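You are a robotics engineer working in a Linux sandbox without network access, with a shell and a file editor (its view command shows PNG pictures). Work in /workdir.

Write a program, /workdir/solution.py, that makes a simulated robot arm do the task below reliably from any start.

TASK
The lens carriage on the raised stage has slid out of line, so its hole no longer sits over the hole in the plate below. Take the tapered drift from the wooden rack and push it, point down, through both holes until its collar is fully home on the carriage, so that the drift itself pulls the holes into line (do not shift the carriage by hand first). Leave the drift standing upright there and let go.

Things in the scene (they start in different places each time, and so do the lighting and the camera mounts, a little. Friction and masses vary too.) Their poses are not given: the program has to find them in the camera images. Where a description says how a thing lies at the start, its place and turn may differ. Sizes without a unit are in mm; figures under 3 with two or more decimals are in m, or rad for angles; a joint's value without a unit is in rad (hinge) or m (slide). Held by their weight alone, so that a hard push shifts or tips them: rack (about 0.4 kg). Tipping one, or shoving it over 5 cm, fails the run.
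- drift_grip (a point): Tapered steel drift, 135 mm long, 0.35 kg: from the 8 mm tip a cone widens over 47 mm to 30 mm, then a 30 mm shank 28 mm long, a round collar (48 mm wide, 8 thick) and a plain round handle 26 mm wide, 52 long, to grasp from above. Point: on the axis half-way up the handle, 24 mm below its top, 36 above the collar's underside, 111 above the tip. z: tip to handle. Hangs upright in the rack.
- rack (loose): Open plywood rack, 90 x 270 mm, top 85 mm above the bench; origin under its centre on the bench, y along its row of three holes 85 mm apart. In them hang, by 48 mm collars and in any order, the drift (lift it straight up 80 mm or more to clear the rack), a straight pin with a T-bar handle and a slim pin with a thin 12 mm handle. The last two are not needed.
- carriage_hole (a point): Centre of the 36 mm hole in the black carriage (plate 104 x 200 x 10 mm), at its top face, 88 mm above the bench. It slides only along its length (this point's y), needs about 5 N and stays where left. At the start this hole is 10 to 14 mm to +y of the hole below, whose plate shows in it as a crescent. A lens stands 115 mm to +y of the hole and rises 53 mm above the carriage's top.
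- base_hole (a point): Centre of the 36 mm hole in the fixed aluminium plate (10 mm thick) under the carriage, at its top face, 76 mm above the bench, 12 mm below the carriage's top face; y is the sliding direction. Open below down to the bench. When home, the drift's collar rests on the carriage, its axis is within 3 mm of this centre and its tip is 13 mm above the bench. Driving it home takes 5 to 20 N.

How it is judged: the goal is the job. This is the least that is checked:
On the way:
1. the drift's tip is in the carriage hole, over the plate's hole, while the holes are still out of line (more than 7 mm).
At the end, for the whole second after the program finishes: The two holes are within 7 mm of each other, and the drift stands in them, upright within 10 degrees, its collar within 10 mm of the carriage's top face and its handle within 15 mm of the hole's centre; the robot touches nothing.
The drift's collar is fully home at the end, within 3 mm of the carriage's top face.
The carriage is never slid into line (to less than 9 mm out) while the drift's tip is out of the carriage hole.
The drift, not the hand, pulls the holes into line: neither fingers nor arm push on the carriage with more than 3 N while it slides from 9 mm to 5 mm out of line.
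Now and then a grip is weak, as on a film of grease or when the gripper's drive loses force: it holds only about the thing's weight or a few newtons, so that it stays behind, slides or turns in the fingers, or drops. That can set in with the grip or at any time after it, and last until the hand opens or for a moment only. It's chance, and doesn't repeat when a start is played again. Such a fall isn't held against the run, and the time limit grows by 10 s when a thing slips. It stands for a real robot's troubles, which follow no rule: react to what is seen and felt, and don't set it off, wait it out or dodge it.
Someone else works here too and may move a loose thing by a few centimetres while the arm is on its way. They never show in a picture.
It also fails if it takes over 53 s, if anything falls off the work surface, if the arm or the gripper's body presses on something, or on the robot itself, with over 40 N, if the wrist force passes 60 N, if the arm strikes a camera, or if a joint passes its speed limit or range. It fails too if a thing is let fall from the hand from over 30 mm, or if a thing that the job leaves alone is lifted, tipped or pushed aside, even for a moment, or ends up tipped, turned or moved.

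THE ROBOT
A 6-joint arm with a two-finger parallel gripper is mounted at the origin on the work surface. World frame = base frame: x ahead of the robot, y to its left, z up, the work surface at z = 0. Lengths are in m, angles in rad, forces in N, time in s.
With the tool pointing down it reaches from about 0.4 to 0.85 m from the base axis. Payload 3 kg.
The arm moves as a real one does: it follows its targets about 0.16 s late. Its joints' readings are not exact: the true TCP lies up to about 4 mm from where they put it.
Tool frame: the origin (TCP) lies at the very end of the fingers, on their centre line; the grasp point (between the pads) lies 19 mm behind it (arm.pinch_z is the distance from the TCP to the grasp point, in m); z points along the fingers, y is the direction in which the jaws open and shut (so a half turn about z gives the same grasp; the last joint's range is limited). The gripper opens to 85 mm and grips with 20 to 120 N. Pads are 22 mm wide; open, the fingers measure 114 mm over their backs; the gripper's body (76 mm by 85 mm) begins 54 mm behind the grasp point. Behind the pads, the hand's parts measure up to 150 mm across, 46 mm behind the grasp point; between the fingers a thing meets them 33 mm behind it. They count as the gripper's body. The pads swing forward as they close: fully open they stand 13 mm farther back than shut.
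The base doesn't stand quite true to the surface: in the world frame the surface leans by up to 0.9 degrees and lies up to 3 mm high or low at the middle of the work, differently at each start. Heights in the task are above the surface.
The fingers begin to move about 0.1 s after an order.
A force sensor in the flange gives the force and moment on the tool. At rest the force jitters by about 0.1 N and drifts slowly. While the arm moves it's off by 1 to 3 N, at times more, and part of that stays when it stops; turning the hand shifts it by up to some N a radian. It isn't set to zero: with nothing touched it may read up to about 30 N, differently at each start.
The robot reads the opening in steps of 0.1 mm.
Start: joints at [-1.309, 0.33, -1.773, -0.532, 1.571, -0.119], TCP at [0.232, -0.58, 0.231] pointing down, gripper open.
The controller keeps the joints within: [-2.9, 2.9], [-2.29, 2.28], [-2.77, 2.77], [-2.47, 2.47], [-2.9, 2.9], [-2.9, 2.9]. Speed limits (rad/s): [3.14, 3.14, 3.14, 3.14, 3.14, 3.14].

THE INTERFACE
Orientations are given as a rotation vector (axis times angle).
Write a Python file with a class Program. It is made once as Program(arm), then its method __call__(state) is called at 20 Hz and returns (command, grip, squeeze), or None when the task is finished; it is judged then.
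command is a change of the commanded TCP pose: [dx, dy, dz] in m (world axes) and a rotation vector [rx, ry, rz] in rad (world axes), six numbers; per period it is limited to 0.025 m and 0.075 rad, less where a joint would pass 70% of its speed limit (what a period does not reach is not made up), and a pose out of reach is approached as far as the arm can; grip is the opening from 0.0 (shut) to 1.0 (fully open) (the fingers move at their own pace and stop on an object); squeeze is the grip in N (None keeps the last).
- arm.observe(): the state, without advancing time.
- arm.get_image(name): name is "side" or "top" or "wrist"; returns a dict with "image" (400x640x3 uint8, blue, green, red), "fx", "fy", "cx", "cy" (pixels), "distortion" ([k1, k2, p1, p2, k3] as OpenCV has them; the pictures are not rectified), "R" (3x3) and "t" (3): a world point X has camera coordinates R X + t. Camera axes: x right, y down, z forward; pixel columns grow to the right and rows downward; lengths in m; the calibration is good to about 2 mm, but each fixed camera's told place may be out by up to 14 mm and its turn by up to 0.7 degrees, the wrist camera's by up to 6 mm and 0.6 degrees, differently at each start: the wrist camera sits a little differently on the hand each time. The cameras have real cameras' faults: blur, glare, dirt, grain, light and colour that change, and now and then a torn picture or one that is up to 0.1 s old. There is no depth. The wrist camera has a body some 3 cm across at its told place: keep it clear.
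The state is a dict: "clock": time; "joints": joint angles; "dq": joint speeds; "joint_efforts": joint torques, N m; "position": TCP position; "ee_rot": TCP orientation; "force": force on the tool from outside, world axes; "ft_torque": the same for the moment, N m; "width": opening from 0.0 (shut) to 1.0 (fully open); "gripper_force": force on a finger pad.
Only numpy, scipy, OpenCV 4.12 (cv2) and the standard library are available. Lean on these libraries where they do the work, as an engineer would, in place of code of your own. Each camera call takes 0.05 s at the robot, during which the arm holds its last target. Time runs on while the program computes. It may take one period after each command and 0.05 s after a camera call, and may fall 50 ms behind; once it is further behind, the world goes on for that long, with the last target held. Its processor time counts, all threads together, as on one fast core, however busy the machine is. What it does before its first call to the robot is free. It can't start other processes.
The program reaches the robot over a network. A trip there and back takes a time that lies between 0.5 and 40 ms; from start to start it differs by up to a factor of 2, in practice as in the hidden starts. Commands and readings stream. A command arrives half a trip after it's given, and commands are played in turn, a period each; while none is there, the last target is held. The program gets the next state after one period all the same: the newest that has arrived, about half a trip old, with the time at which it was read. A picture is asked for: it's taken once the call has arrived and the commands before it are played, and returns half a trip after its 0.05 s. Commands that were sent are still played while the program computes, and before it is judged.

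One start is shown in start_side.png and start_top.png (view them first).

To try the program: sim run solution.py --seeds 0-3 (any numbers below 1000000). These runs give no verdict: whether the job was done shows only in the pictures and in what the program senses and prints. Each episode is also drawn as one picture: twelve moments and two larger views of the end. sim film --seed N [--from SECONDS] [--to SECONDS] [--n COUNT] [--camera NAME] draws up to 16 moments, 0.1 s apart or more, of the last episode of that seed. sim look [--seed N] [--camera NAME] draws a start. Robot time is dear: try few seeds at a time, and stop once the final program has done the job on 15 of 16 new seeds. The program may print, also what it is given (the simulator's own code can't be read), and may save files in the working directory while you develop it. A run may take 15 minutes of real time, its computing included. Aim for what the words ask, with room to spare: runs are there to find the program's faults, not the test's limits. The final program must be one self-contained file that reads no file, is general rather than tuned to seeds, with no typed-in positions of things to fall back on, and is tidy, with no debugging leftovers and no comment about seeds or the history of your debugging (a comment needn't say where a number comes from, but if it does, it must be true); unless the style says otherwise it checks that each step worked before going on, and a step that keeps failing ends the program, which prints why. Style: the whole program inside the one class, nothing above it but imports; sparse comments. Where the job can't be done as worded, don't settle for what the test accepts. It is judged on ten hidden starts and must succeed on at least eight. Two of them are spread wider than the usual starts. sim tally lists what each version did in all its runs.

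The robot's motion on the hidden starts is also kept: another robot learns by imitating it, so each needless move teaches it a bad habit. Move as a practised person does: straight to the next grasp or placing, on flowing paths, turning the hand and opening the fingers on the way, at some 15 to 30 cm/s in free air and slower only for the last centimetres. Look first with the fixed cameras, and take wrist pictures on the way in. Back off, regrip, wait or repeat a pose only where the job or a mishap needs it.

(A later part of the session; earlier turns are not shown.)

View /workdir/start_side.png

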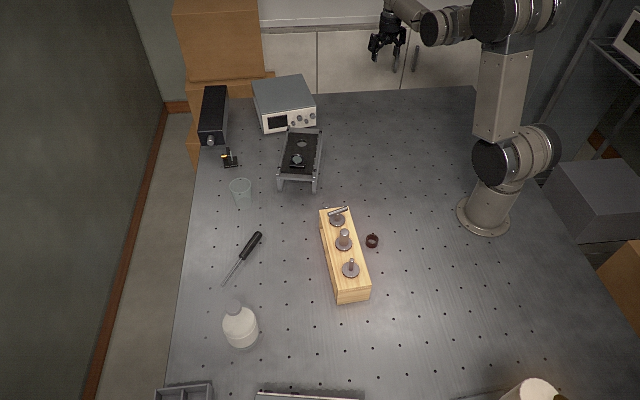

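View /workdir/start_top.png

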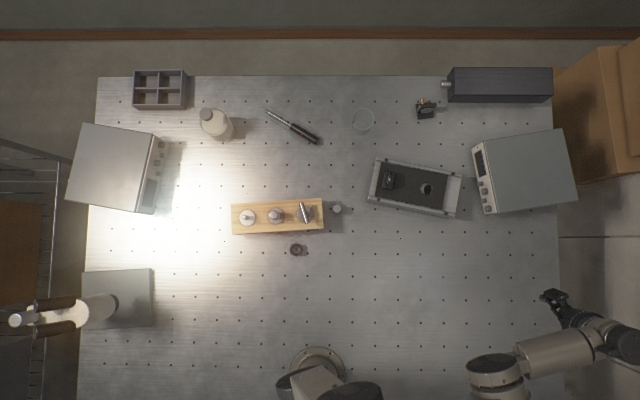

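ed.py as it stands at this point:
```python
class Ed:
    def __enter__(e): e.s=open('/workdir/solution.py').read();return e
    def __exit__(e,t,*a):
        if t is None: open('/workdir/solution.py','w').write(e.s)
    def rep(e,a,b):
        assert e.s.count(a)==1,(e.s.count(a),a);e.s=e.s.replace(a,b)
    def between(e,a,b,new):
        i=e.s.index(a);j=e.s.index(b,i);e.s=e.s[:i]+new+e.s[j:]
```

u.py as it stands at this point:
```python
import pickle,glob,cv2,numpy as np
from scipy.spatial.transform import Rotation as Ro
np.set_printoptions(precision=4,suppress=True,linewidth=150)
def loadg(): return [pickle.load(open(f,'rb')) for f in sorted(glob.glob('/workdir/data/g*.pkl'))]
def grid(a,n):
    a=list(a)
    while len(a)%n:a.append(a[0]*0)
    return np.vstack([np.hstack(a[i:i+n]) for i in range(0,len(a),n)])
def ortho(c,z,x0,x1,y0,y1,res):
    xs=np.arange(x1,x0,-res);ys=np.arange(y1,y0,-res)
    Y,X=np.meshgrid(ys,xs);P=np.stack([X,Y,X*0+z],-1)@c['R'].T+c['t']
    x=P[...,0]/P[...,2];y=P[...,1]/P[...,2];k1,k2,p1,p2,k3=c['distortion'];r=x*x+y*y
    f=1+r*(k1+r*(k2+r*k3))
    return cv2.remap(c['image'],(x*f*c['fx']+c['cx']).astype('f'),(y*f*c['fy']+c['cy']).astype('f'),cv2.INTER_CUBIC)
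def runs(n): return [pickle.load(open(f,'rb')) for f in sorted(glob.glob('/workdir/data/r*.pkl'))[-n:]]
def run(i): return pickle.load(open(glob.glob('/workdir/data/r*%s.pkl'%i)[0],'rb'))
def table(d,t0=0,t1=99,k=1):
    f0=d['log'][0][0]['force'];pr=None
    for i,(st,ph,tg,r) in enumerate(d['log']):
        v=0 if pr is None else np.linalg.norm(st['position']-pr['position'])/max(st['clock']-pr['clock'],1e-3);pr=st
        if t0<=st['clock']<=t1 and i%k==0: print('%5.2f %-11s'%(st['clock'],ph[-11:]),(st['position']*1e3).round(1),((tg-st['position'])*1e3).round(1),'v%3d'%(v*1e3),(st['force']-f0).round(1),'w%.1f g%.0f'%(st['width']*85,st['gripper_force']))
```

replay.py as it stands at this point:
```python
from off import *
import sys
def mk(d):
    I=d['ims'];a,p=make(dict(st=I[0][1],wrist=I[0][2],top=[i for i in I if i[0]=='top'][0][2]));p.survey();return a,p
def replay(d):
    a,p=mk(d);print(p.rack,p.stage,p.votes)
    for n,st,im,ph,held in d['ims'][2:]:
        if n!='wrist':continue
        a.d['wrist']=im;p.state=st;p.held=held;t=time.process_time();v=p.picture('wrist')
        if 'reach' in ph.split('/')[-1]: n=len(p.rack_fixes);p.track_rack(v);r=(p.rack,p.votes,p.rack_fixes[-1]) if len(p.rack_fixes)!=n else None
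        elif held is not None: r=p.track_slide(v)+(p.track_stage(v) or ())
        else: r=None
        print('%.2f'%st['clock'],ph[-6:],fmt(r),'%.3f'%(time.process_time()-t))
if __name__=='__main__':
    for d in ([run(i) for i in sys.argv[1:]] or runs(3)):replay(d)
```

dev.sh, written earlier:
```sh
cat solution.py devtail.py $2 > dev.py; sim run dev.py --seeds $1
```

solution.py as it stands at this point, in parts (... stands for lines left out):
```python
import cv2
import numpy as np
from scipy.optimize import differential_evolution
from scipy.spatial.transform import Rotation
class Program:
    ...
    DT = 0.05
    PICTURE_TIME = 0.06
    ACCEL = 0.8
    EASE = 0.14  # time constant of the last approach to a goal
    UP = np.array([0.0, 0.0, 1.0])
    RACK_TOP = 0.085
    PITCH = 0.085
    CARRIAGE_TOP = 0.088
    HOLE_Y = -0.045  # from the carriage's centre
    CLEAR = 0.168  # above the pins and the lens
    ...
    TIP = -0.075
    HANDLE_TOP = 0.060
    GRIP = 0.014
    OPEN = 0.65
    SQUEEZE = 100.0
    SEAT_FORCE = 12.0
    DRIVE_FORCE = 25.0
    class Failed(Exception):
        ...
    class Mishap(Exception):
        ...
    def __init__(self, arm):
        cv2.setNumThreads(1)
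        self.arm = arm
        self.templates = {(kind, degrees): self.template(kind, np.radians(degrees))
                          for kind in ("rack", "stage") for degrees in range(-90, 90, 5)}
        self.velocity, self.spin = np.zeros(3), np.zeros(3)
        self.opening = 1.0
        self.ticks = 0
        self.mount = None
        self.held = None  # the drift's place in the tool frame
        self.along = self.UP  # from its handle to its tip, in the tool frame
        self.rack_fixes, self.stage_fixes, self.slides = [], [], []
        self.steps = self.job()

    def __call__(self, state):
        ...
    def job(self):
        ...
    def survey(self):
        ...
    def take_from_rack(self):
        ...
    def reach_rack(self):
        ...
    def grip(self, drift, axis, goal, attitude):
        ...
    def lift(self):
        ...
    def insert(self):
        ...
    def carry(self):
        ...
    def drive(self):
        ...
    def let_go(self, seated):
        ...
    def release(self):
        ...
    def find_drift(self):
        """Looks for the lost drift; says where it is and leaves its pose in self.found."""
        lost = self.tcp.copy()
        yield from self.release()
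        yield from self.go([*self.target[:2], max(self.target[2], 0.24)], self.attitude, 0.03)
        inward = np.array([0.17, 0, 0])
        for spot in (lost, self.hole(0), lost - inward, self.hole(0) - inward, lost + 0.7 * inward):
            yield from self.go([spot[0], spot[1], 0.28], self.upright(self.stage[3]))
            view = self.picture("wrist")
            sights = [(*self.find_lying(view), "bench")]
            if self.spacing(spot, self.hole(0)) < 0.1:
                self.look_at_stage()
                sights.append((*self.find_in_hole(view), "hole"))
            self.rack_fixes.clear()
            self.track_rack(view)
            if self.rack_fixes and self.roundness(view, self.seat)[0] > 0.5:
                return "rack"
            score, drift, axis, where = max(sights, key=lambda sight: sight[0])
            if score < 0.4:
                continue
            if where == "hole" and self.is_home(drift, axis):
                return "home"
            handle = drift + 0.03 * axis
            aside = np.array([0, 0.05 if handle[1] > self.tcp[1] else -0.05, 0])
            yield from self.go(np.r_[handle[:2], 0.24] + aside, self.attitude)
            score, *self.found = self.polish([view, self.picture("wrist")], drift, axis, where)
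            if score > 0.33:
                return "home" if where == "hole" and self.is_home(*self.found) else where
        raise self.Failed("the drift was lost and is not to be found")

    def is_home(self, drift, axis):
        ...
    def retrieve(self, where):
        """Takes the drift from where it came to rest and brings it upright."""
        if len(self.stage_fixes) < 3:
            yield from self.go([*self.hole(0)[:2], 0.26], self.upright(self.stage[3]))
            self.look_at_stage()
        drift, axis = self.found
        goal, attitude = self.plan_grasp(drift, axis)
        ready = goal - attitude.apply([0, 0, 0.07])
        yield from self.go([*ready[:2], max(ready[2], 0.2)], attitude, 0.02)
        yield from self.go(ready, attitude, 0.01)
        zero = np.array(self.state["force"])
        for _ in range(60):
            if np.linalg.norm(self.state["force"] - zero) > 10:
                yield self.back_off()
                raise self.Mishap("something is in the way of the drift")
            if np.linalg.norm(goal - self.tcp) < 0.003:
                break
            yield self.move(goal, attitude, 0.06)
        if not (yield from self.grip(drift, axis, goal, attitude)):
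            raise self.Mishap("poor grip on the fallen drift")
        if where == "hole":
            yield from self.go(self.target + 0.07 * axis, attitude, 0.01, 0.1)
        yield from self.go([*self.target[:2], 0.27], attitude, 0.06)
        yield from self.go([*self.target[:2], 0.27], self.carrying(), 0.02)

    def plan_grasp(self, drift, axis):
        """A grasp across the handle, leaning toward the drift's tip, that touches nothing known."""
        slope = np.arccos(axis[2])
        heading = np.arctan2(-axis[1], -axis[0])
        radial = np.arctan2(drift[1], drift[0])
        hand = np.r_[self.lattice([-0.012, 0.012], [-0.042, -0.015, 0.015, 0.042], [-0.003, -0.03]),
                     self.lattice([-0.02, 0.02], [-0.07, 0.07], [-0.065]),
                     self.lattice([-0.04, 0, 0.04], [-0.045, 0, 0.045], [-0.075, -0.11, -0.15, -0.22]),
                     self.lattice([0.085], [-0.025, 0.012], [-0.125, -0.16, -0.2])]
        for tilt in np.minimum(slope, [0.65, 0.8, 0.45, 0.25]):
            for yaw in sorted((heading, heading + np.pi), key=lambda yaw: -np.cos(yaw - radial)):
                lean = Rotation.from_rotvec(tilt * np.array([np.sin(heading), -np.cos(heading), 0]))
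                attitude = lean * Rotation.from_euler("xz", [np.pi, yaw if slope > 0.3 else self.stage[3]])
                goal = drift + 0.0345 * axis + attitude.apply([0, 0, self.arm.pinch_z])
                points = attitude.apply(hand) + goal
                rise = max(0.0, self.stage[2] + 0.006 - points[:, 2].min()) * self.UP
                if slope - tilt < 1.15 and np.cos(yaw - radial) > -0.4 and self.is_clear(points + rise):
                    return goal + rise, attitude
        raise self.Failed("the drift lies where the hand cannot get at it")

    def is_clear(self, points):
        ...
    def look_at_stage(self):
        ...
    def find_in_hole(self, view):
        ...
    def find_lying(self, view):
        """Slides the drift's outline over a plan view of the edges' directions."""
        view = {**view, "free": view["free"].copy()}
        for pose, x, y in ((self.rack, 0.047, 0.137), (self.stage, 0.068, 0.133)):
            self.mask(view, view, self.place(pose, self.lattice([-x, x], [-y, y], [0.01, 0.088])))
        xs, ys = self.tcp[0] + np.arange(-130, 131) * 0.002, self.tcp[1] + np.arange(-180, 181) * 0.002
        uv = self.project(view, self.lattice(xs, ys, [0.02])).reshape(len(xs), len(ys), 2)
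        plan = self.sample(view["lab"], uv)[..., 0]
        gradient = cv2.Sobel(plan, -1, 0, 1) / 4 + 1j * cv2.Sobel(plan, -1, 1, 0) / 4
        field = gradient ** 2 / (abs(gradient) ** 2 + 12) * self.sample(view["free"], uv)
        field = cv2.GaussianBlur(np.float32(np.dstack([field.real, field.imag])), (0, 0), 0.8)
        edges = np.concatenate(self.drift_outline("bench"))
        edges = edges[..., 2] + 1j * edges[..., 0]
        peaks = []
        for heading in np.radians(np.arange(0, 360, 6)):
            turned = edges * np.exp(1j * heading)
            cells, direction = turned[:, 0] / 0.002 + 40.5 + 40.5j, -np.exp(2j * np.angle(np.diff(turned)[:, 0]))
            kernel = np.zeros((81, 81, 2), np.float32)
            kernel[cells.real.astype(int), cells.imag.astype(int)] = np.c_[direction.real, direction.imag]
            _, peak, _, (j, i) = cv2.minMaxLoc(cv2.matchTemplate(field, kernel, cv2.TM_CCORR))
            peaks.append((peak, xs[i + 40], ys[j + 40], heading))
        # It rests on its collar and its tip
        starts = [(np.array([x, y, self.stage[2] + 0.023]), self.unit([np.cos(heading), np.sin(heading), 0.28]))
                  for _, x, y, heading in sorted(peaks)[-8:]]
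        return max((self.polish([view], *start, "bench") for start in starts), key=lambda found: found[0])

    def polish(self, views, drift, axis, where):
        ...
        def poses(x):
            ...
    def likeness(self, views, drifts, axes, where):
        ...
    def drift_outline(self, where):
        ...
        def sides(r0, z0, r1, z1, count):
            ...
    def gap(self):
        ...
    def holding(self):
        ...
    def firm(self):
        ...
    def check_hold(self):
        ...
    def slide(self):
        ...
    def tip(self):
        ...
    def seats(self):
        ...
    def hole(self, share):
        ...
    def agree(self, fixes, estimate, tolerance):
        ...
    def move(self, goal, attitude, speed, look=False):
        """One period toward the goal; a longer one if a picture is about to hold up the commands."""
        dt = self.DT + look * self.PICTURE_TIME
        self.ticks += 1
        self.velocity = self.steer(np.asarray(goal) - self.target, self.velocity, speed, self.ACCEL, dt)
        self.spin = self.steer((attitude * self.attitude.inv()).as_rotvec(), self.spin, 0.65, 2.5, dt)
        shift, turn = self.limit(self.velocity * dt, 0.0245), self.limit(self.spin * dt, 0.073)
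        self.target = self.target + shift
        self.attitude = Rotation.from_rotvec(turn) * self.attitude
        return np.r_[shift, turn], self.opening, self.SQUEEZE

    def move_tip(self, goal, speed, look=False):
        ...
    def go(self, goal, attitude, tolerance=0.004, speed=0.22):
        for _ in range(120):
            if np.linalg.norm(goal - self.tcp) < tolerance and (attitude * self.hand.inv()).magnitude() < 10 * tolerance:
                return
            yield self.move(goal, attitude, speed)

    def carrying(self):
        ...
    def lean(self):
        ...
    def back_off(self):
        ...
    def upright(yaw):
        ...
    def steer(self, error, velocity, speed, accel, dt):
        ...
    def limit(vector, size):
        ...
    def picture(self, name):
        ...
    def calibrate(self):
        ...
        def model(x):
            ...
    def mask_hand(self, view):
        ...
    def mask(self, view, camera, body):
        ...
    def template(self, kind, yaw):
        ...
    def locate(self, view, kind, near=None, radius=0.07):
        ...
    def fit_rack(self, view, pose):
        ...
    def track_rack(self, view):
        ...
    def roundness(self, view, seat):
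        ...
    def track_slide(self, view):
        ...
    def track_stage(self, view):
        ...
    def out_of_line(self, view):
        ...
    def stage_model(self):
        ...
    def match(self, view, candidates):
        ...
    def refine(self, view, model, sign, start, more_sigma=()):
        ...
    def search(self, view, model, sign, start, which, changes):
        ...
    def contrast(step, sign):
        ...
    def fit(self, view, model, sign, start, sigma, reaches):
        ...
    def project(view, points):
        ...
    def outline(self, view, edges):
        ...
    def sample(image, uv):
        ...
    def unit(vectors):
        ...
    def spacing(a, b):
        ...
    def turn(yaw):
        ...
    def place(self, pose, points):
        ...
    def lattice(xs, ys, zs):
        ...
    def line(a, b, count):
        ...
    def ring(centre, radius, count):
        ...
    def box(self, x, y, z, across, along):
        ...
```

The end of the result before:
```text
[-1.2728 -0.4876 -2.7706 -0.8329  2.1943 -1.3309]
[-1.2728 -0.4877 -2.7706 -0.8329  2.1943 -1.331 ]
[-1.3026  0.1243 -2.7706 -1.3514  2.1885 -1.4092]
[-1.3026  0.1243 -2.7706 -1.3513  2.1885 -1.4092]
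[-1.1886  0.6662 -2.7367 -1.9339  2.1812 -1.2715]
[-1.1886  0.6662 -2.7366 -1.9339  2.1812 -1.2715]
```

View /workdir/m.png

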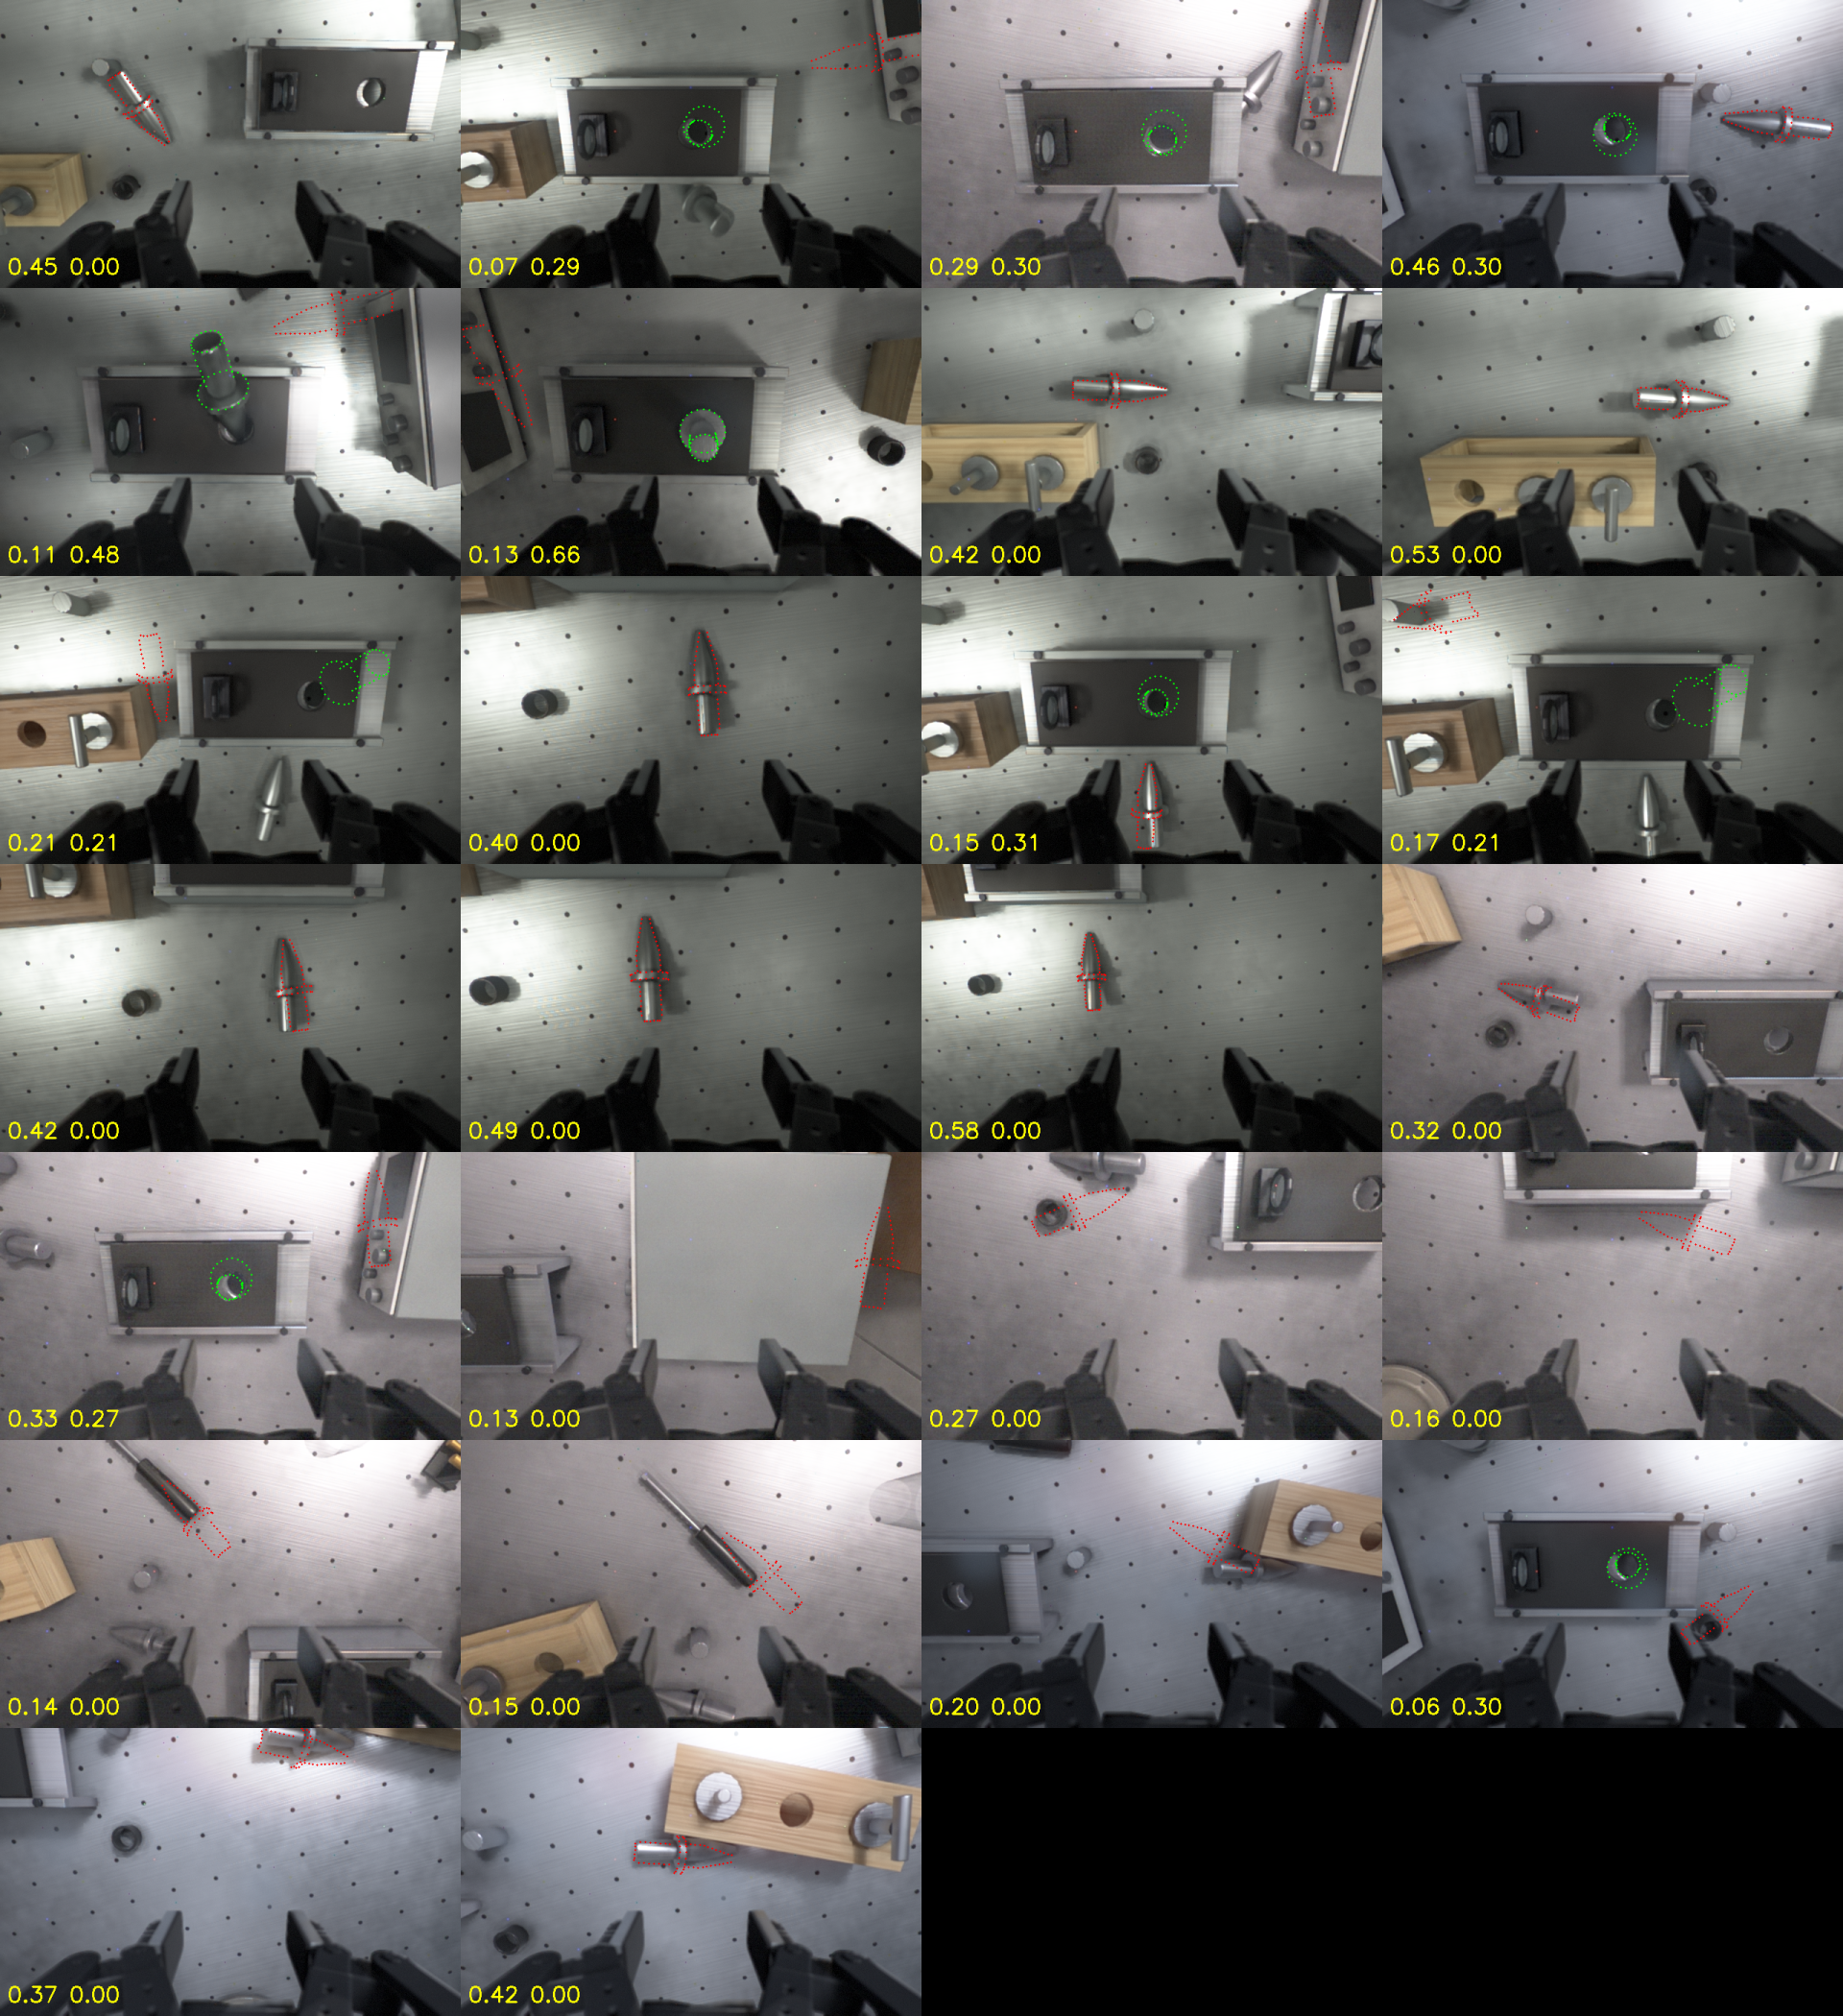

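```bash
cd /workdir; python3 - <<'E'
from ed import *
with Ed() as e:
    e.between("        inward = np.array(",'        raise self.Failed("the drift was lost','''        inward = np.array([0.15, 0, 0])
        spots = [[*spot[:2], 0.27] for spot in (lost, self.hole(0), lost - inward, self.hole(0) - inward, lost + inward)]
        lead = None
        for _ in range(8):
            if not spots:
                break
            spot = np.array(spots.pop(0))
            spot[:2] *= np.clip(np.hypot(*spot[:2]), 0.4, 0.8) / np.hypot(*spot[:2])
            yield from self.go(spot, self.upright(self.stage[3]))
            view = self.picture("wrist")
            self.rack_fixes.clear()
            self.track_rack(view)
            if self.rack_fixes and self.roundness(view, self.seat)[0] > 0.5:
                return "rack"
            score, where = 0.0, "hole"
            if self.spacing(spot, self.hole(0)) < 0.13:
                self.look_at_stage()
                score, drift, axis = self.find_in_hole(view)
            if score < 0.38:
                (score, drift, axis), where = self.find_lying(view), "bench"
            if where == "hole" and self.is_home(drift, axis):
                return "home"
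            if lead and score > 0.38 and self.spacing(drift, lead[1]) < 0.015:
                self.found = self.polish([lead[0], view], drift, axis, where)[1:] if where == "hole" else (drift, axis)
                return where
            lead = (view, drift) if score > 0.3 else None
            if lead:
                aside = 0.04 if drift[1] > spot[1] else -0.04
                spots.insert(0, [drift[0], drift[1] + aside, 0.24 if where == "hole" else 0.2])
''')
    e.rep("np.arange(-180, 181)","np.arange(-160, 161)")
    e.rep('''            yield self.move(goal, attitude, 0.06)
''','''            yield self.move(goal, attitude, 0.06)
        else:
            raise self.Failed("the drift lies out of reach")
''')
    e.rep('''                if slope - tilt < 1.15 and np.cos(yaw - radial) > -0.4 and self.is_clear(points + rise):
''','''                wrist = np.hypot(*(goal - attitude.apply([0, 0, 0.3]))[:2])
                reachable = np.cos(yaw - radial) > -0.4 and 0.35 < wrist < 0.88
                if reachable and slope - tilt < 1.15 and self.is_clear(points + rise):
''')
    e.rep('''        self.ticks += 1
''','''        self.ticks += 1
        self.idle = self.idle + 1 if np.linalg.norm(np.r_[self.velocity, 0.1 * self.spin]) < 0.003 else 0
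        astray = max(np.linalg.norm(self.target - self.tcp), 0.2 * (self.attitude * self.hand.inv()).magnitude())
        if self.idle > 8 and astray > 0.008:  # some commands were cut short at a joint's limit
            self.target, self.attitude, self.idle = self.tcp.copy(), self.hand, 0
''')
    e.rep("self.ticks = 0\n","self.ticks = self.idle = 0\n")
    e.rep("for _ in range(120):","for _ in range(90):")
E
echo carry 0.35 0.75 > drop.txt; sh dev.sh 20-24 drop.py | grep -v drawn;echo drive -0.015 0.03 > drop.txt; sh dev.sh 17-19 drop.py| grep -v drawn
```

```text
seed 20: ran (18.87 s, 2.52 s of it while the program computed)
  peaks (forces smoothed over 0.04 s; joint_speed as a share of its limit): {'wrist_N': 8.31, 'joint_speed': 0.28}
  printed:
    id 115482647
    [0.0 reach_rack] [4.8 grip] [5.2 lift] [5.9 carry] DROP 0.503 [0.504 0.002 0.18 ]
    Mishap: the drift has left the hand
    [7.5 release] [7.9 go] LY 0.202 [ 0.521 -0.004  0.027] [ 0.947 -0.159  0.281]
    OFFSET 11.6 round -0.01 HO 0.378 [ 0.469 -0.202  0.093] [0.156 0.084 0.984]
    LY 0.129 [ 0.562 -0.006  0.024] [-0.188  0.943  0.274]
    LY 0.221 [0.434 0.026 0.024] [-0.946  0.156  0.285]
    OFFSET 11.6 round 0.01 HO 0.241 [ 0.466 -0.201  0.086] [-0.268 -0.078  0.96 ]
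    LY 0.152 [ 0.325 -0.371  0.024] [-0.061 -0.965  0.256]
    LY 0.196 [ 0.585 -0.02   0.024] [-0.933  0.245  0.264]
    Stopped: the drift was lost and is not to be found
    
    gmin 0 slides [] id 115482647 stage [ 0.4611 -0.1613  0.0015  0.0207  0.0117]
seed 21: ran (26.64 s, 1.0 s of it while the program computed)
  peaks (forces smoothed over 0.04 s; joint_speed as a share of its limit): {'wrist_N': 21.93, 'joint_speed': 0.49}
  printed:
    id 283217746
    [0.0 reach_rack] [3.3 grip] [3.6 lift] [4.3 carry] DROP 0.604 [0.513 0.07  0.18 ]
    Mishap: the drift has left the hand
    [6.6 release] [6.9 go] LY 0.512 [0.45  0.047 0.023] [-0.478 -0.831  0.286]
    LY 0.572 [0.456 0.046 0.023] [-0.469 -0.841  0.27 ]
    [9.1 go] [14.6 retrieve] [16.0 grip] [16.4 go] [20.3 carry] [22.0 drive] left 0.9 [24.2 release] [24.4 go] OFFSET 4.6 round 0.38 
    gmin 0 slides [] id 283217746 stage [ 4.988e-01  3.155e-01 -1.000e-04 -2.388e-01  1.220e-02]
seed 22: ran (11.64 s, 0.99 s of it while the program computed)
  peaks (forces smoothed over 0.04 s; joint_speed as a share of its limit): {'wrist_N': 12.31, 'joint_speed': 0.42}
  printed:
    id 860299072
    [0.0 reach_rack] [4.3 grip] [4.6 lift] [5.3 carry] DROP 0.459 [ 0.499 -0.104  0.181]
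    Mishap: the drift has left the hand
    [7.1 release] [7.3 go] LY 0.557 [0.522 0.004 0.024] [0.049 0.967 0.25 ]
    LY 0.467 [0.524 0.005 0.023] [0.051 0.965 0.257]
    Stopped: the drift lies where the hand cannot get at it
    
    gmin 0 slides [] id 860299072 stage [ 0.5774 -0.2975  0.0012  0.0967  0.0129]
seed 23: ran (22.67 s, 3.73 s of it while the program computed)
  peaks (forces smoothed over 0.04 s; joint_speed as a share of its limit): {'wrist_N': 8.96, 'joint_speed': 0.31}
  printed:
    id 268613851
    [0.0 reach_rack] [3.7 grip] [4.1 lift] [4.7 carry] DROP 0.374 [0.551 0.029 0.183]
    Mishap: the drift has left the hand
    [6.1 release] [6.4 go] LY 0.266 [0.523 0.039 0.025] [-0.869  0.424  0.253]
    OFFSET 18.0 round 0.05 HO 0.386 [0.553 0.253 0.086] [ 0.116 -0.015  0.993]
    OFFSET 10.3 round 0.08 HO 0.366 [0.555 0.255 0.088] [0.138 0.161 0.977]
    LY 0.231 [0.596 0.504 0.023] [0.963 0.091 0.253]
    LY 0.272 [0.498 0.086 0.023] [0.371 0.893 0.253]
    LY 0.149 [0.456 0.455 0.024] [-0.965 -0.071  0.254]
    LY 0.378 [0.531 0.132 0.024] [-0.276 -0.927  0.253]
    OFFSET 10.7 round 0.12 HO 0.39 [0.552 0.249 0.09 ] [ 0.106 -0.255  0.961]
    OFFSET 10.3 round 0.07 HO 0.377 [0.554 0.255 0.084] [0.142 0.133 0.981]
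    LY 0.244 [0.595 0.508 0.024] [ 0.948 -0.193  0.253]
    Stopped: the drift was lost and is not to be found
    
    gmin 0 slides [] id 268613851 stage [ 0.5549  0.2938  0.0007 -0.2226  0.0103]
seed 24: ran (22.27 s, 3.3 s of it while the program computed)
  peaks (forces smoothed over 0.04 s; joint_speed as a share of its limit): {'wrist_N': 10.02, 'joint_speed': 0.43}
  printed:
    id 262054102
    [0.0 reach_rack] [4.1 grip] [4.4 lift] [5.1 carry] DROP 0.607 [ 0.513 -0.156  0.175]
    Mishap: the drift has left the hand
    [6.6 release] [6.9 go] OFFSET 11.7 round 0.07 HO 0.216 [ 0.532 -0.303  0.122] [ 0.438 -0.238  0.867]
    LY 0.196 [ 0.616 -0.208  0.021] [ 0.649 -0.711  0.271]
    OFFSET 12.7 round -0.00 HO 0.358 [ 0.511 -0.293  0.089] [0.079 0.124 0.989]
    LY 0.353 [ 0.579 -0.48   0.022] [ 0.162 -0.944  0.287]
    LY 0.125 [ 0.674 -0.301  0.023] [ 0.958 -0.054  0.28 ]
    LY 0.255 [0.329 0.014 0.021] [-0.094  0.954  0.283]
    LY 0.098 [ 0.449 -0.442  0.021] [ 0.363 -0.888  0.283]
    LY 0.478 [ 0.677 -0.304  0.021] [ 0.957 -0.084  0.278]
    LY 0.226 [ 0.732 -0.333  0.021] [ 0.956 -0.071  0.285]
    Stopped: the drift was lost and is not to be found
    
    gmin 0 slides [] id 262054102 stage [ 0.5007 -0.2498 -0.0013  0.0105  0.0125]
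5 run
seed 17: ran (22.78 s, 0.65 s of it while the program computed)
  peaks (forces smoothed over 0.04 s; joint_speed as a share of its limit): {'wrist_N': 24.4, 'joint_speed': 0.32}
  printed:
    id 541422158
    [0.0 reach_rack] [3.2 grip] [3.5 lift] Mishap: poor grip at the rack
    [4.4 release] [4.6 grip] [4.9 lift] [5.6 carry] [8.3 drive] DROP -0.008 [0.609 0.156 0.084]
    Mishap: the drift has left the hand
    [9.1 release] [9.5 go] OFFSET 5.7 round 0.49 HO 0.659 [0.61  0.153 0.1  ] [0.069 0.004 0.998]
    OFFSET 5.8 round 0.63 HO 0.708 [0.609 0.153 0.099] [ 0.077 -0.032  0.997]
    POL hole 0.641 [0.61  0.154 0.095] [ 0.006 -0.032  0.999]
    [11.8 go] OFFSET 5.8 round 0.52 [14.3 retrieve] [15.7 grip] [16.1 go] [17.6 carry] [18.2 drive] left 2.3 [20.4 release] [20.6 go] OFFSET 3.0 round 0.51 
    gmin 0 slides [8, 7, 7] id 541422158 stage [ 0.6129  0.195   0.0049 -0.0699  0.0056]
seed 18: ran (14.15 s, 0.46 s of it while the program computed)
  peaks (forces smoothed over 0.04 s; joint_speed as a share of its limit): {'wrist_N': 21.33, 'joint_speed': 0.34}
  printed:
    id 964166811
    [0.0 reach_rack] [4.8 grip] [5.1 lift] Mishap: poor grip at the rack
    [5.8 release] [6.0 grip] [6.3 lift] [7.0 carry] [10.4 drive] DROP 0.001 [ 0.46  -0.324  0.09 ]
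    Mishap: the drift has left the hand
    [11.0 release] [11.3 go] OFFSET 4.9 round 0.65 HO 0.722 [ 0.457 -0.324  0.086] [-0.025 -0.005  1.   ]
    
    gmin 0 slides [4, 5, 5] id 964166811 stage [ 0.4693 -0.2831  0.0019 -0.2389  0.0049]
seed 19: ran (14.16 s, 0.33 s of it while the program computed)
  peaks (forces smoothed over 0.04 s; joint_speed as a share of its limit): {'wrist_N': 8.11, 'joint_speed': 0.28}
  printed:
    id 692509183
    [0.0 reach_rack] [5.1 grip] [5.5 lift] [6.2 carry] [10.3 drive] DROP 0.001 [ 0.492 -0.33   0.087]
    Mishap: the drift has left the hand
    [11.0 release] [11.3 go] OFFSET 5.1 round 0.73 HO 0.725 [ 0.493 -0.331  0.084] [-0.008 -0.034  0.999]
    
    gmin 0 slides [] id 692509183 stage [ 5.054e-01 -2.895e-01 -2.000e-04 -2.535e-01  5.100e-03]
3 run
```

```bash
cd /workdir; python3 -c "
from u import *
table(run(541422158),3.4,4.5);print();table(run(964166811),5.0,5.9)
o=[]
for i in (115482647,860299072,268613851,262054102):
    I=[x for x in run(i)['ims'] if x[3].endswith('find_drift')]
    I=[x[2]['image'] for k,x in enumerate(I) if k==0 or x[1]['clock']-I[k-1][1]['clock']>.3];o+=[I[0],I[-2],I[-1]]
cv2.imwrite('m.png',grid(o,3))"; ls -t pics | grep _21.png
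```

View /workdir/m.png

```text
 3.42 m_rack/grip [ 464.9 -275.9  101. ] [-0.1  0.8 -1.9] v  8 [-1.2 -2.1  1. ] w35.9 g0
 3.47 m_rack/grip [ 464.8 -275.8  100.7] [-0.1  0.8 -1.6] v  6 [-1.5 -1.9  0.6] w28.4 g0
 3.52 m_rack/lift [ 465.1 -275.9  100.9] [-0.4  0.8  0.2] v  7 [-4.2  0.7 16. ] w23.9 g97
 3.57 m_rack/lift [ 465.2 -275.9  100.9] [-0.4  0.8  4.2] v  0 [-3.   0.3 11.5] w23.9 g97
 3.62 m_rack/lift [ 465.2 -275.9  101. ] [-0.4  0.9 10.2] v  1 [-3.2  0.4 11.7] w23.9 g97
 3.67 m_rack/lift [ 465.2 -275.9  100.9] [-0.4  0.8 18.2] v  0 [-0.2  0.4  6.1] w23.9 g97
 3.72 m_rack/lift [ 464.7 -275.5  101.3] [ 0.1  0.5 27.9] v 14 [-0.4 -1.4 -4.5] w23.9 g96
 3.77 m_rack/lift [ 463.2 -274.4  102.9] [ 1.5 -0.7  1.7] v 49 [-0.5 -0.6 -2.5] w25.4 g19
 3.82 m_rack/lift [ 461.9 -273.3  107. ] [ 2.9 -1.7 -3.8] v 87 [-1.6 -1.4 -2.2] w25.5 g13
 3.87 m_rack/lift [ 462.  -273.4  111.3] [ 2.8 -1.7 -9.6] v 86 [-1.5 -1.   3. ] w25.5 g11
 3.92 m_rack/lift [ 462.1 -273.5  110.7] [ 2.6 -1.6 -9.9] v 12 [-2.1  0.1  1.4] w25.5 g12
 3.97 m_rack/lift [ 463.4 -274.5  109.2] [ 1.4 -0.6 -9.1] v 42 [-1.5  0.   1.7] w25.5 g13
 4.02 m_rack/lift [ 464.4 -275.3  107.5] [ 0.3  0.3 -7.7] v 44 [-1.9 -0.6  1.3] w25.5 g12
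 4.07 m_rack/lift [ 465.  -275.8  105.7] [-0.3  0.7 -6.2] v 39 [-1.3  0.2  0.8] w25.5 g12
 4.12 m_rack/lift [ 465.4 -276.1  104.4] [-0.7  1.  -5. ] v 29 [-1.5 -0.1  0.9] w25.5 g12
 4.17 m_rack/lift [ 465.6 -276.3  103.3] [-0.9  1.2 -4. ] v 21 [-1.7 -0.3  1.3] w25.5 g12
 4.22 m_rack/lift [ 465.8 -276.4  102.6] [-1.1  1.4 -3.4] v 14 [-1.5 -0.2  1.6] w25.5 g12
 4.27 m_rack/lift [ 465.9 -276.5  102.2] [-1.2  1.4 -3. ] v  9 [-1.5 -0.1  1.9] w25.5 g12
 4.32 m_rack/lift [ 465.7 -276.4  101.6] [-1.   1.3  0. ] v 12 [-0.7 -2.3  1.3] w25.5 g11
 4.37 ack/release [ 465.5 -276.2  101.1] [-0.7  1.1  0.5] v 11 [-0.6 -2.8  2. ] w25.5 g11
 4.42 ack/release [ 465.3 -276.   100.9] [-0.6  1.   0.7] v  6 [-0.6 -3.   2.1] w25.5 g11
 4.47 ack/release [ 465.3 -276.1  100.9] [-0.6  1.   0.7] v  0 [-0.8 -2.9  1.6] w25.5 g11

 5.00 m_rack/grip [451.8 275.9 104.9] [-0.6  0.3 -2.3] v 13 [ 0.4 -2.7 -0.4] w35.9 g0
 5.05 m_rack/grip [451.6 276.  104.5] [-0.4  0.3 -1.8] v  9 [ 0.1 -3.  -0.3] w28.4 g0
 5.10 m_rack/lift [451.8 276.1 104.6] [-0.6  0.1  0. ] v  5 [-3.7 -5.8 10.1] w23.9 g97
 5.15 m_rack/lift [451.9 276.2 104.7] [-0.7  0.1  4. ] v  1 [-0.3 -4.5  3.3] w23.9 g98
 5.20 m_rack/lift [451.9 276.2 104.7] [-0.7  0.1 10. ] v  0 [-0.  -5.   3.3] w23.9 g98
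 5.25 m_rack/lift [451.9 276.2 104.7] [-0.7  0.1 17.9] v  0 [-0.  -4.9  3.3] w23.9 g98
 5.30 m_rack/lift [451.2 275.8 104.8] [ 0.   0.4 27.8] v 15 [ 0.9 -2.6 -4.6] w23.9 g97
 5.35 m_rack/lift [449.3 275.1 106.2] [1.9 1.2 1.9] v 50 [ 0.7 -3.  -4. ] w25.1 g31
 5.40 m_rack/lift [447.6 274.4 110. ] [ 3.6  1.9 -3.4] v 84 [ 1.3 -1.2 -6.3] w23.9 g98
 5.45 m_rack/lift [447.5 274.4 114.1] [ 3.7  1.8 -8.9] v 82 [-0.8 -3.2 -0.1] w23.9 g98
 5.50 m_rack/lift [447.6 274.6 113.4] [ 3.6  1.7 -9.2] v 14 [-0.6 -3.5 -3.7] w23.9 g98
 5.55 m_rack/lift [449.3 275.3 112.1] [ 1.9  1.  -8.4] v 44 [ 0.7 -3.  -3.7] w23.9 g98
 5.60 m_rack/lift [450.7 275.9 110.6] [ 0.4  0.4 -7.3] v 44 [ 0.6 -2.4 -3.7] w23.9 g98
 5.65 m_rack/lift [451.6 276.2 108.9] [-0.4  0.  -5.8] v 37 [ 0.4 -2.6 -4.5] w23.9 g98
 5.70 m_rack/lift [452.1 276.5 107.7] [-0.9 -0.2 -4.8] v 27 [ 0.6 -3.1 -4. ] w23.9 g98
 5.75 m_rack/lift [452.9 276.8 107.5] [-1.7 -0.5  0. ] v 17 [-8.3 -6.7 17. ] w23.9 g101
 5.80 ack/release [453.4 277.  107.5] [-2.2 -0.8  0. ] v 11 [-7.4 -7.4 21.4] w23.9 g101
 5.85 ack/release [453.5 277.  107.5] [-2.3 -0.8  0. ] v  2 [-6.6 -7.  18.3] w23.9 g101
 5.90 ack/release [453.5 277.  107.5] [-2.3 -0.8  0. ] v  0 [-6.5 -6.9 18.2] w23.9 g101
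film_51_21.png
```

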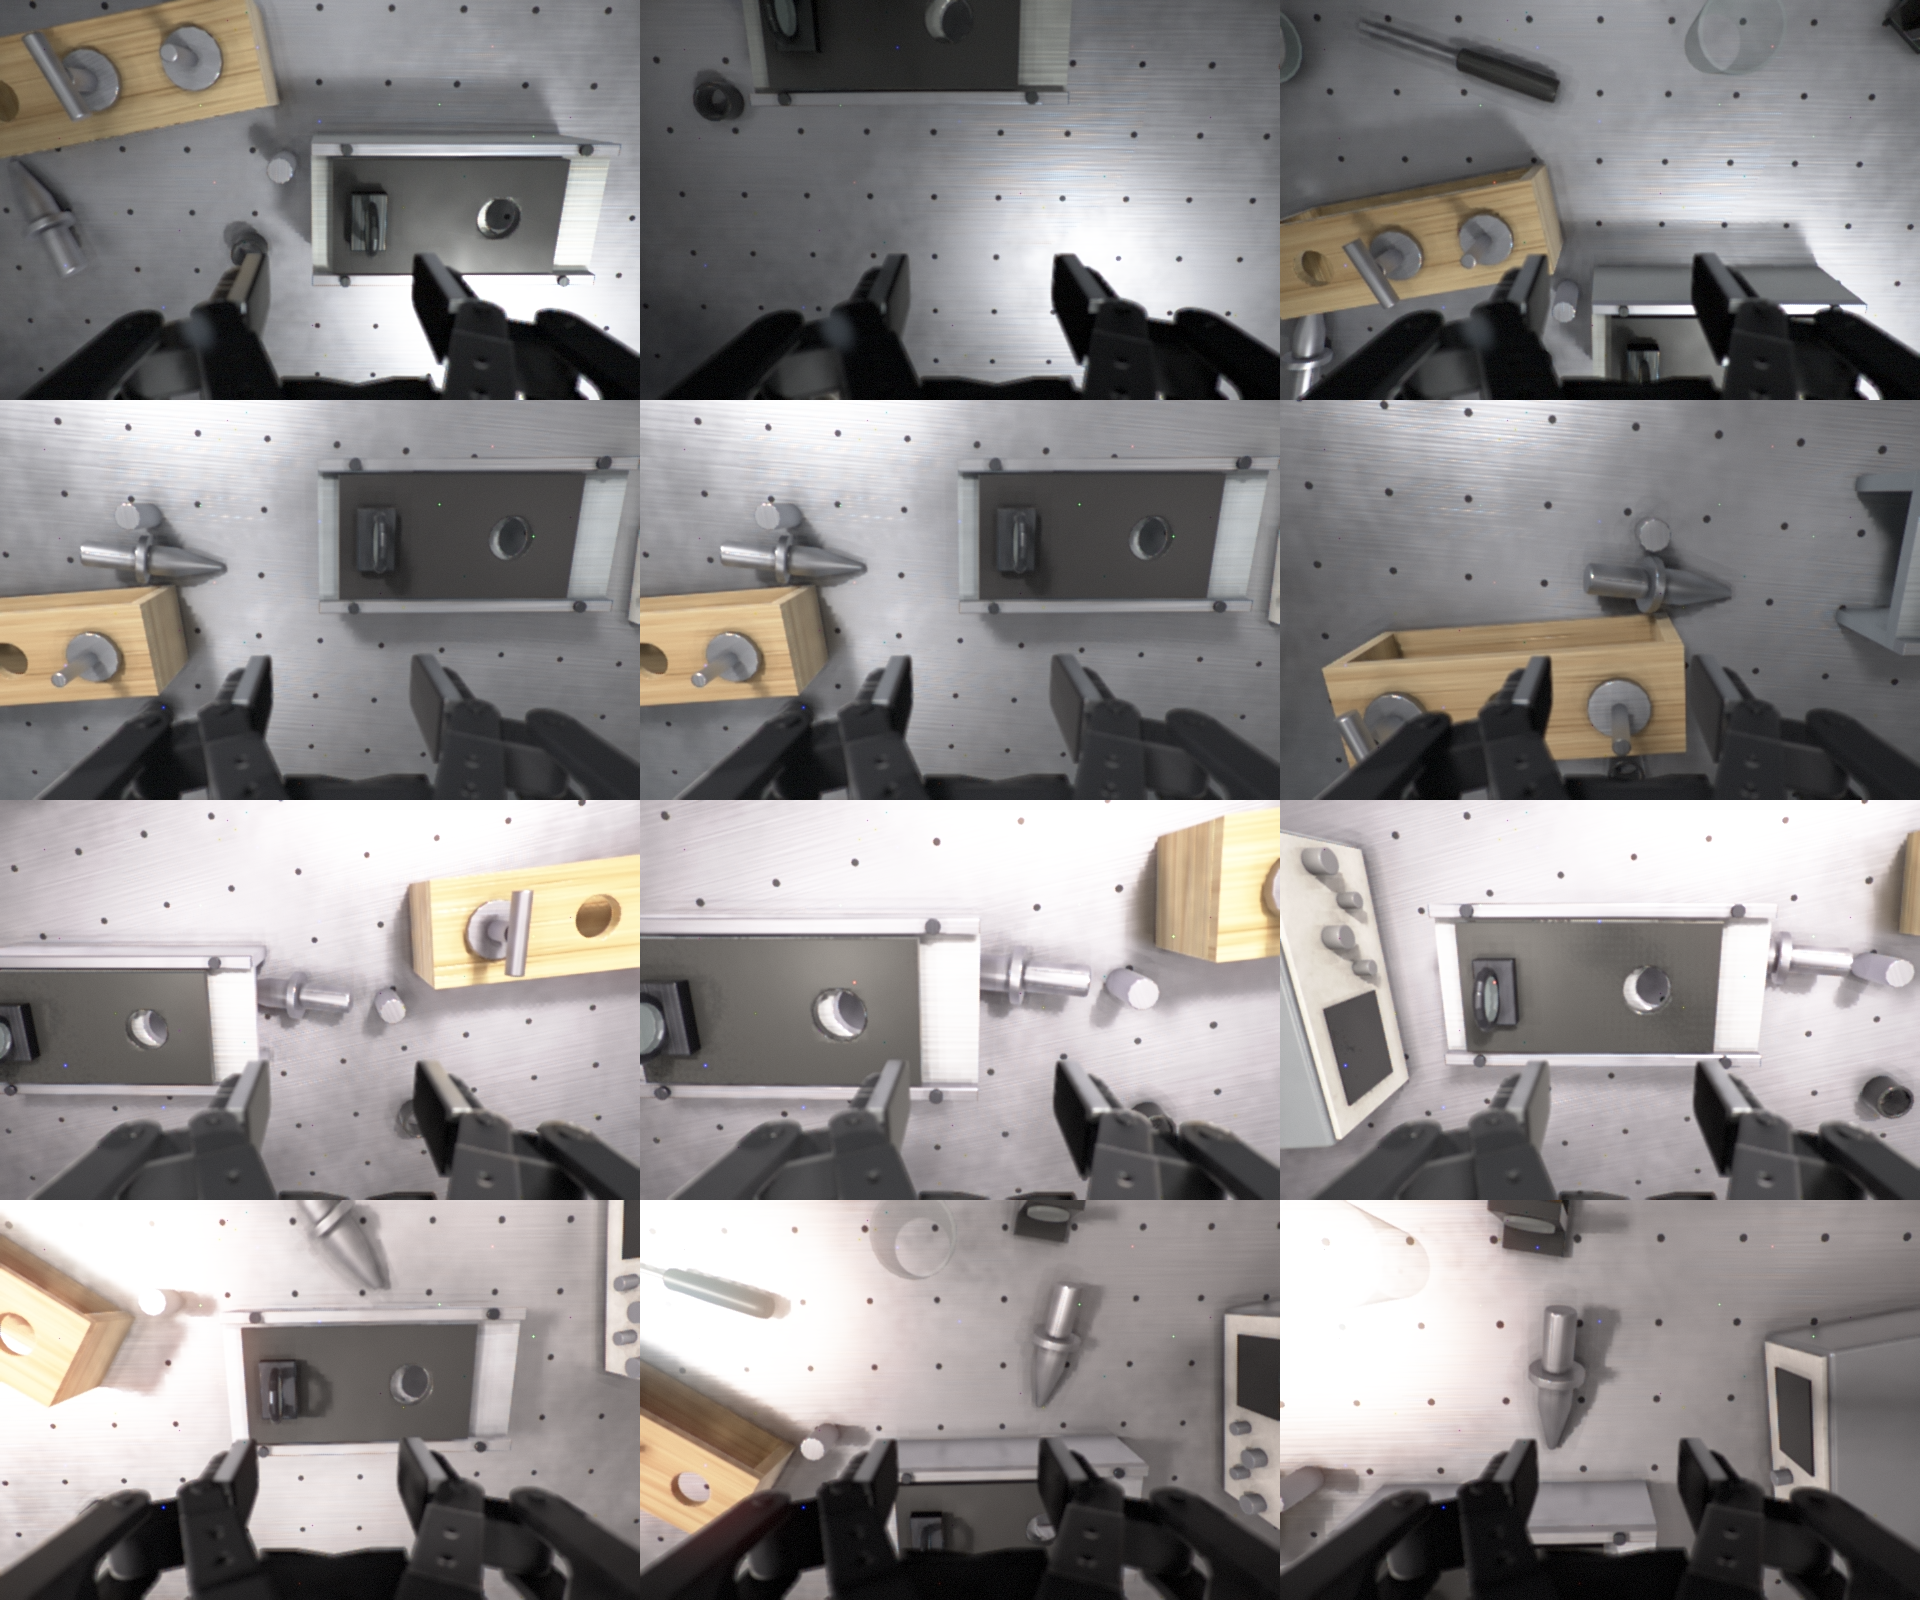

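```bash
cd /workdir; cat > t5.py <<'E'
from replay import *
from multiprocessing import Pool
def f(fn):
    d=pickle.load(open(fn,'rb'));a,p=mk(d);top=p.picture('top');s0=[p.locate(top,k)[1] for k in('rack','stage')];v0=p.votes.copy();r0=p.rack.copy();T=[];SH=[];RS=[]
    for n,st,im,ph,held in d['ims'][2:]:
        if n!='wrist' or 'find' in ph or 'let_go' in ph:continue
        a.d['wrist']=im;p.state=st;p.held=held;v=p.picture('wrist')
        if 'reach' in ph:
            k=len(p.rack_fixes);p.track_rack(v)
            if p.spacing(st['position'],p.seat)<.06 and st['position'][2]>.17:
                T.append([p.roundness(v,s)[0] for s in p.seats()]);ps,sc=p.locate(v,'rack',p.rack);RS.append((sc,p.fit_rack(v,ps)[1]))
        elif 'carry' in ph:
            p.track_stage(v)
            if p.spacing(st['position'],p.hole(0))<.06:SH.append((p.locate(v,'stage',p.stage)[1],p.refine(v,*p.stage_model(),p.stage,[.002])[1]))
    T=np.array(T);k=p.votes.argmax();o=np.delete(T,k,1);R=lambda x:np.round(x,2)
    return '%s top%s ok%d moved%3d true %.2f %.2f other %.2f rack%s stage%s nfix%d'%(fn[-13:-4],R(s0),v0.argmax()==k,p.spacing(r0,p.rack)*1e3,T[:,k].min(),np.median(T[:,k]),o.max(),R(np.median(RS,0)),R(np.median(SH,0)) if SH else '',len(p.stage_fixes))
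with Pool(4) as P:print('\n'.join(P.map(f,sorted(glob.glob('data/r*.pkl')))))
E
OMP_NUM_THREADS=1 OPENBLAS_NUM_THREADS=1 python3 t5.py
```

```text
952427610 top[0.74 0.74] ok1 moved  9 true 0.66 0.72 other 0.31 rack[0.61 0.7 ] stage[0.59 0.79] nfix3
007315793 top[0.83 0.82] ok1 moved 12 true 0.53 0.60 other 0.19 rack[0.81 0.77] stage[0.62 0.7 ] nfix6
183940590 top[0.86 0.88] ok1 moved 24 true 0.62 0.64 other 0.33 rack[0.81 0.76] stage[0.67 0.84] nfix8
526778446 top[0.79 0.86] ok1 moved  2 true 0.29 0.32 other 0.06 rack[0.84 0.87] stage[0.63 0.89] nfix6
541032893 top[0.77 0.84] ok1 moved 13 true 0.56 0.70 other 0.28 rack[0.75 0.74] stage[0.73 0.64] nfix6
941759601 top[0.74 0.84] ok1 moved  6 true 0.67 0.67 other 0.20 rack[0.76 0.79] stage[0.7  0.83] nfix9
945228613 top[0.86 0.85] ok1 moved  4 true 0.52 0.56 other 0.22 rack[0.75 0.79] stage[0.69 0.83] nfix8
312786598 top[0.82 0.84] ok1 moved  4 true 0.65 0.68 other 0.36 rack[0.79 0.68] stage[0.77 0.8 ] nfix7
276329185 top[0.88 0.86] ok1 moved  4 true 0.63 0.66 other 0.13 rack[0.8  0.75] stage[0.77 0.86] nfix5
585284708 top[0.65 0.87] ok1 moved 15 true 0.61 0.64 other 0.11 rack[0.78 0.63] stage[0.71 0.87] nfix8
175289550 top[0.88 0.85] ok1 moved  7 true 0.54 0.59 other 0.29 rack[0.8  0.79] stage[0.68 0.88] nfix7
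783139814 top[0.64 0.8 ] ok1 moved 14 true 0.62 0.63 other 0.38 rack[0.77 0.67] stage[0.71 0.79] nfix4
819118578 top[0.85 0.86] ok1 moved 15 true 0.61 0.62 other 0.17 rack[0.84 0.77] stage[0.68 0.78] nfix7
022988667 top[0.81 0.83] ok1 moved 14 true 0.62 0.67 other 0.09 rack[0.82 0.76] stage[0.69 0.76] nfix7
277328904 top[0.87 0.78] ok1 moved 10 true 0.61 0.62 other 0.26 rack[0.82 0.78] stage nfix0
686976207 top[0.81 0.83] ok1 moved 12 true 0.59 0.66 other 0.18 rack[0.81 0.76] stage[0.72 0.78] nfix4
987314843 top[0.66 0.79] ok1 moved 15 true 0.49 0.55 other 0.20 rack[0.77 0.72] stage[0.54 0.73] nfix3
227405333 top[0.89 0.86] ok1 moved 20 true 0.48 0.55 other 0.29 rack[0.76 0.75] stage[0.55 0.84] nfix6
344968944 top[0.87 0.78] ok1 moved 10 true 0.65 0.66 other 0.28 rack[0.82 0.73] stage nfix0
531639738 top[0.81 0.83] ok1 moved 13 true 0.62 0.69 other 0.12 rack[0.83 0.78] stage nfix1
550401249 top[0.81 0.83] ok1 moved 11 true 0.63 0.69 other 0.15 rack[0.83 0.79] stage nfix0
037111865 top[0.85 0.86] ok1 moved 16 true 0.60 0.61 other 0.17 rack[0.84 0.76] stage nfix5
860299072 top[0.81 0.86] ok1 moved  6 true 0.66 0.67 other 0.38 rack[0.87 0.81] stage nfix3
115482647 top[0.83 0.8 ] ok1 moved  8 true 0.49 0.68 other 0.16 rack[0.79 0.69] stage nfix2
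268613851 top[0.79 0.82] ok1 moved  5 true 0.67 0.70 other 0.43 rack[0.84 0.79] stage nfix1
283217746 top[0.75 0.84] ok1 moved 18 true 0.66 0.69 other 0.07 rack[0.77 0.65] stage[0.45 0.67] nfix4
262054102 top[0.88 0.84] ok1 moved 24 true 0.62 0.66 other 0.23 rack[0.68 0.69] stage nfix4
541422158 top[0.89 0.86] ok1 moved 20 true 0.49 0.59 other 0.27 rack[0.74 0.74] stage[0.54 0.71] nfix6
692509183 top[0.72 0.73] ok1 moved 11 true 0.59 0.59 other 0.14 rack[0.77 0.7 ] stage[0.68 0.68] nfix8
964166811 top[0.84 0.88] ok1 moved  4 true 0.51 0.53 other 0.14 rack[0.78 0.73] stage[0.7  0.87] nfix7
```

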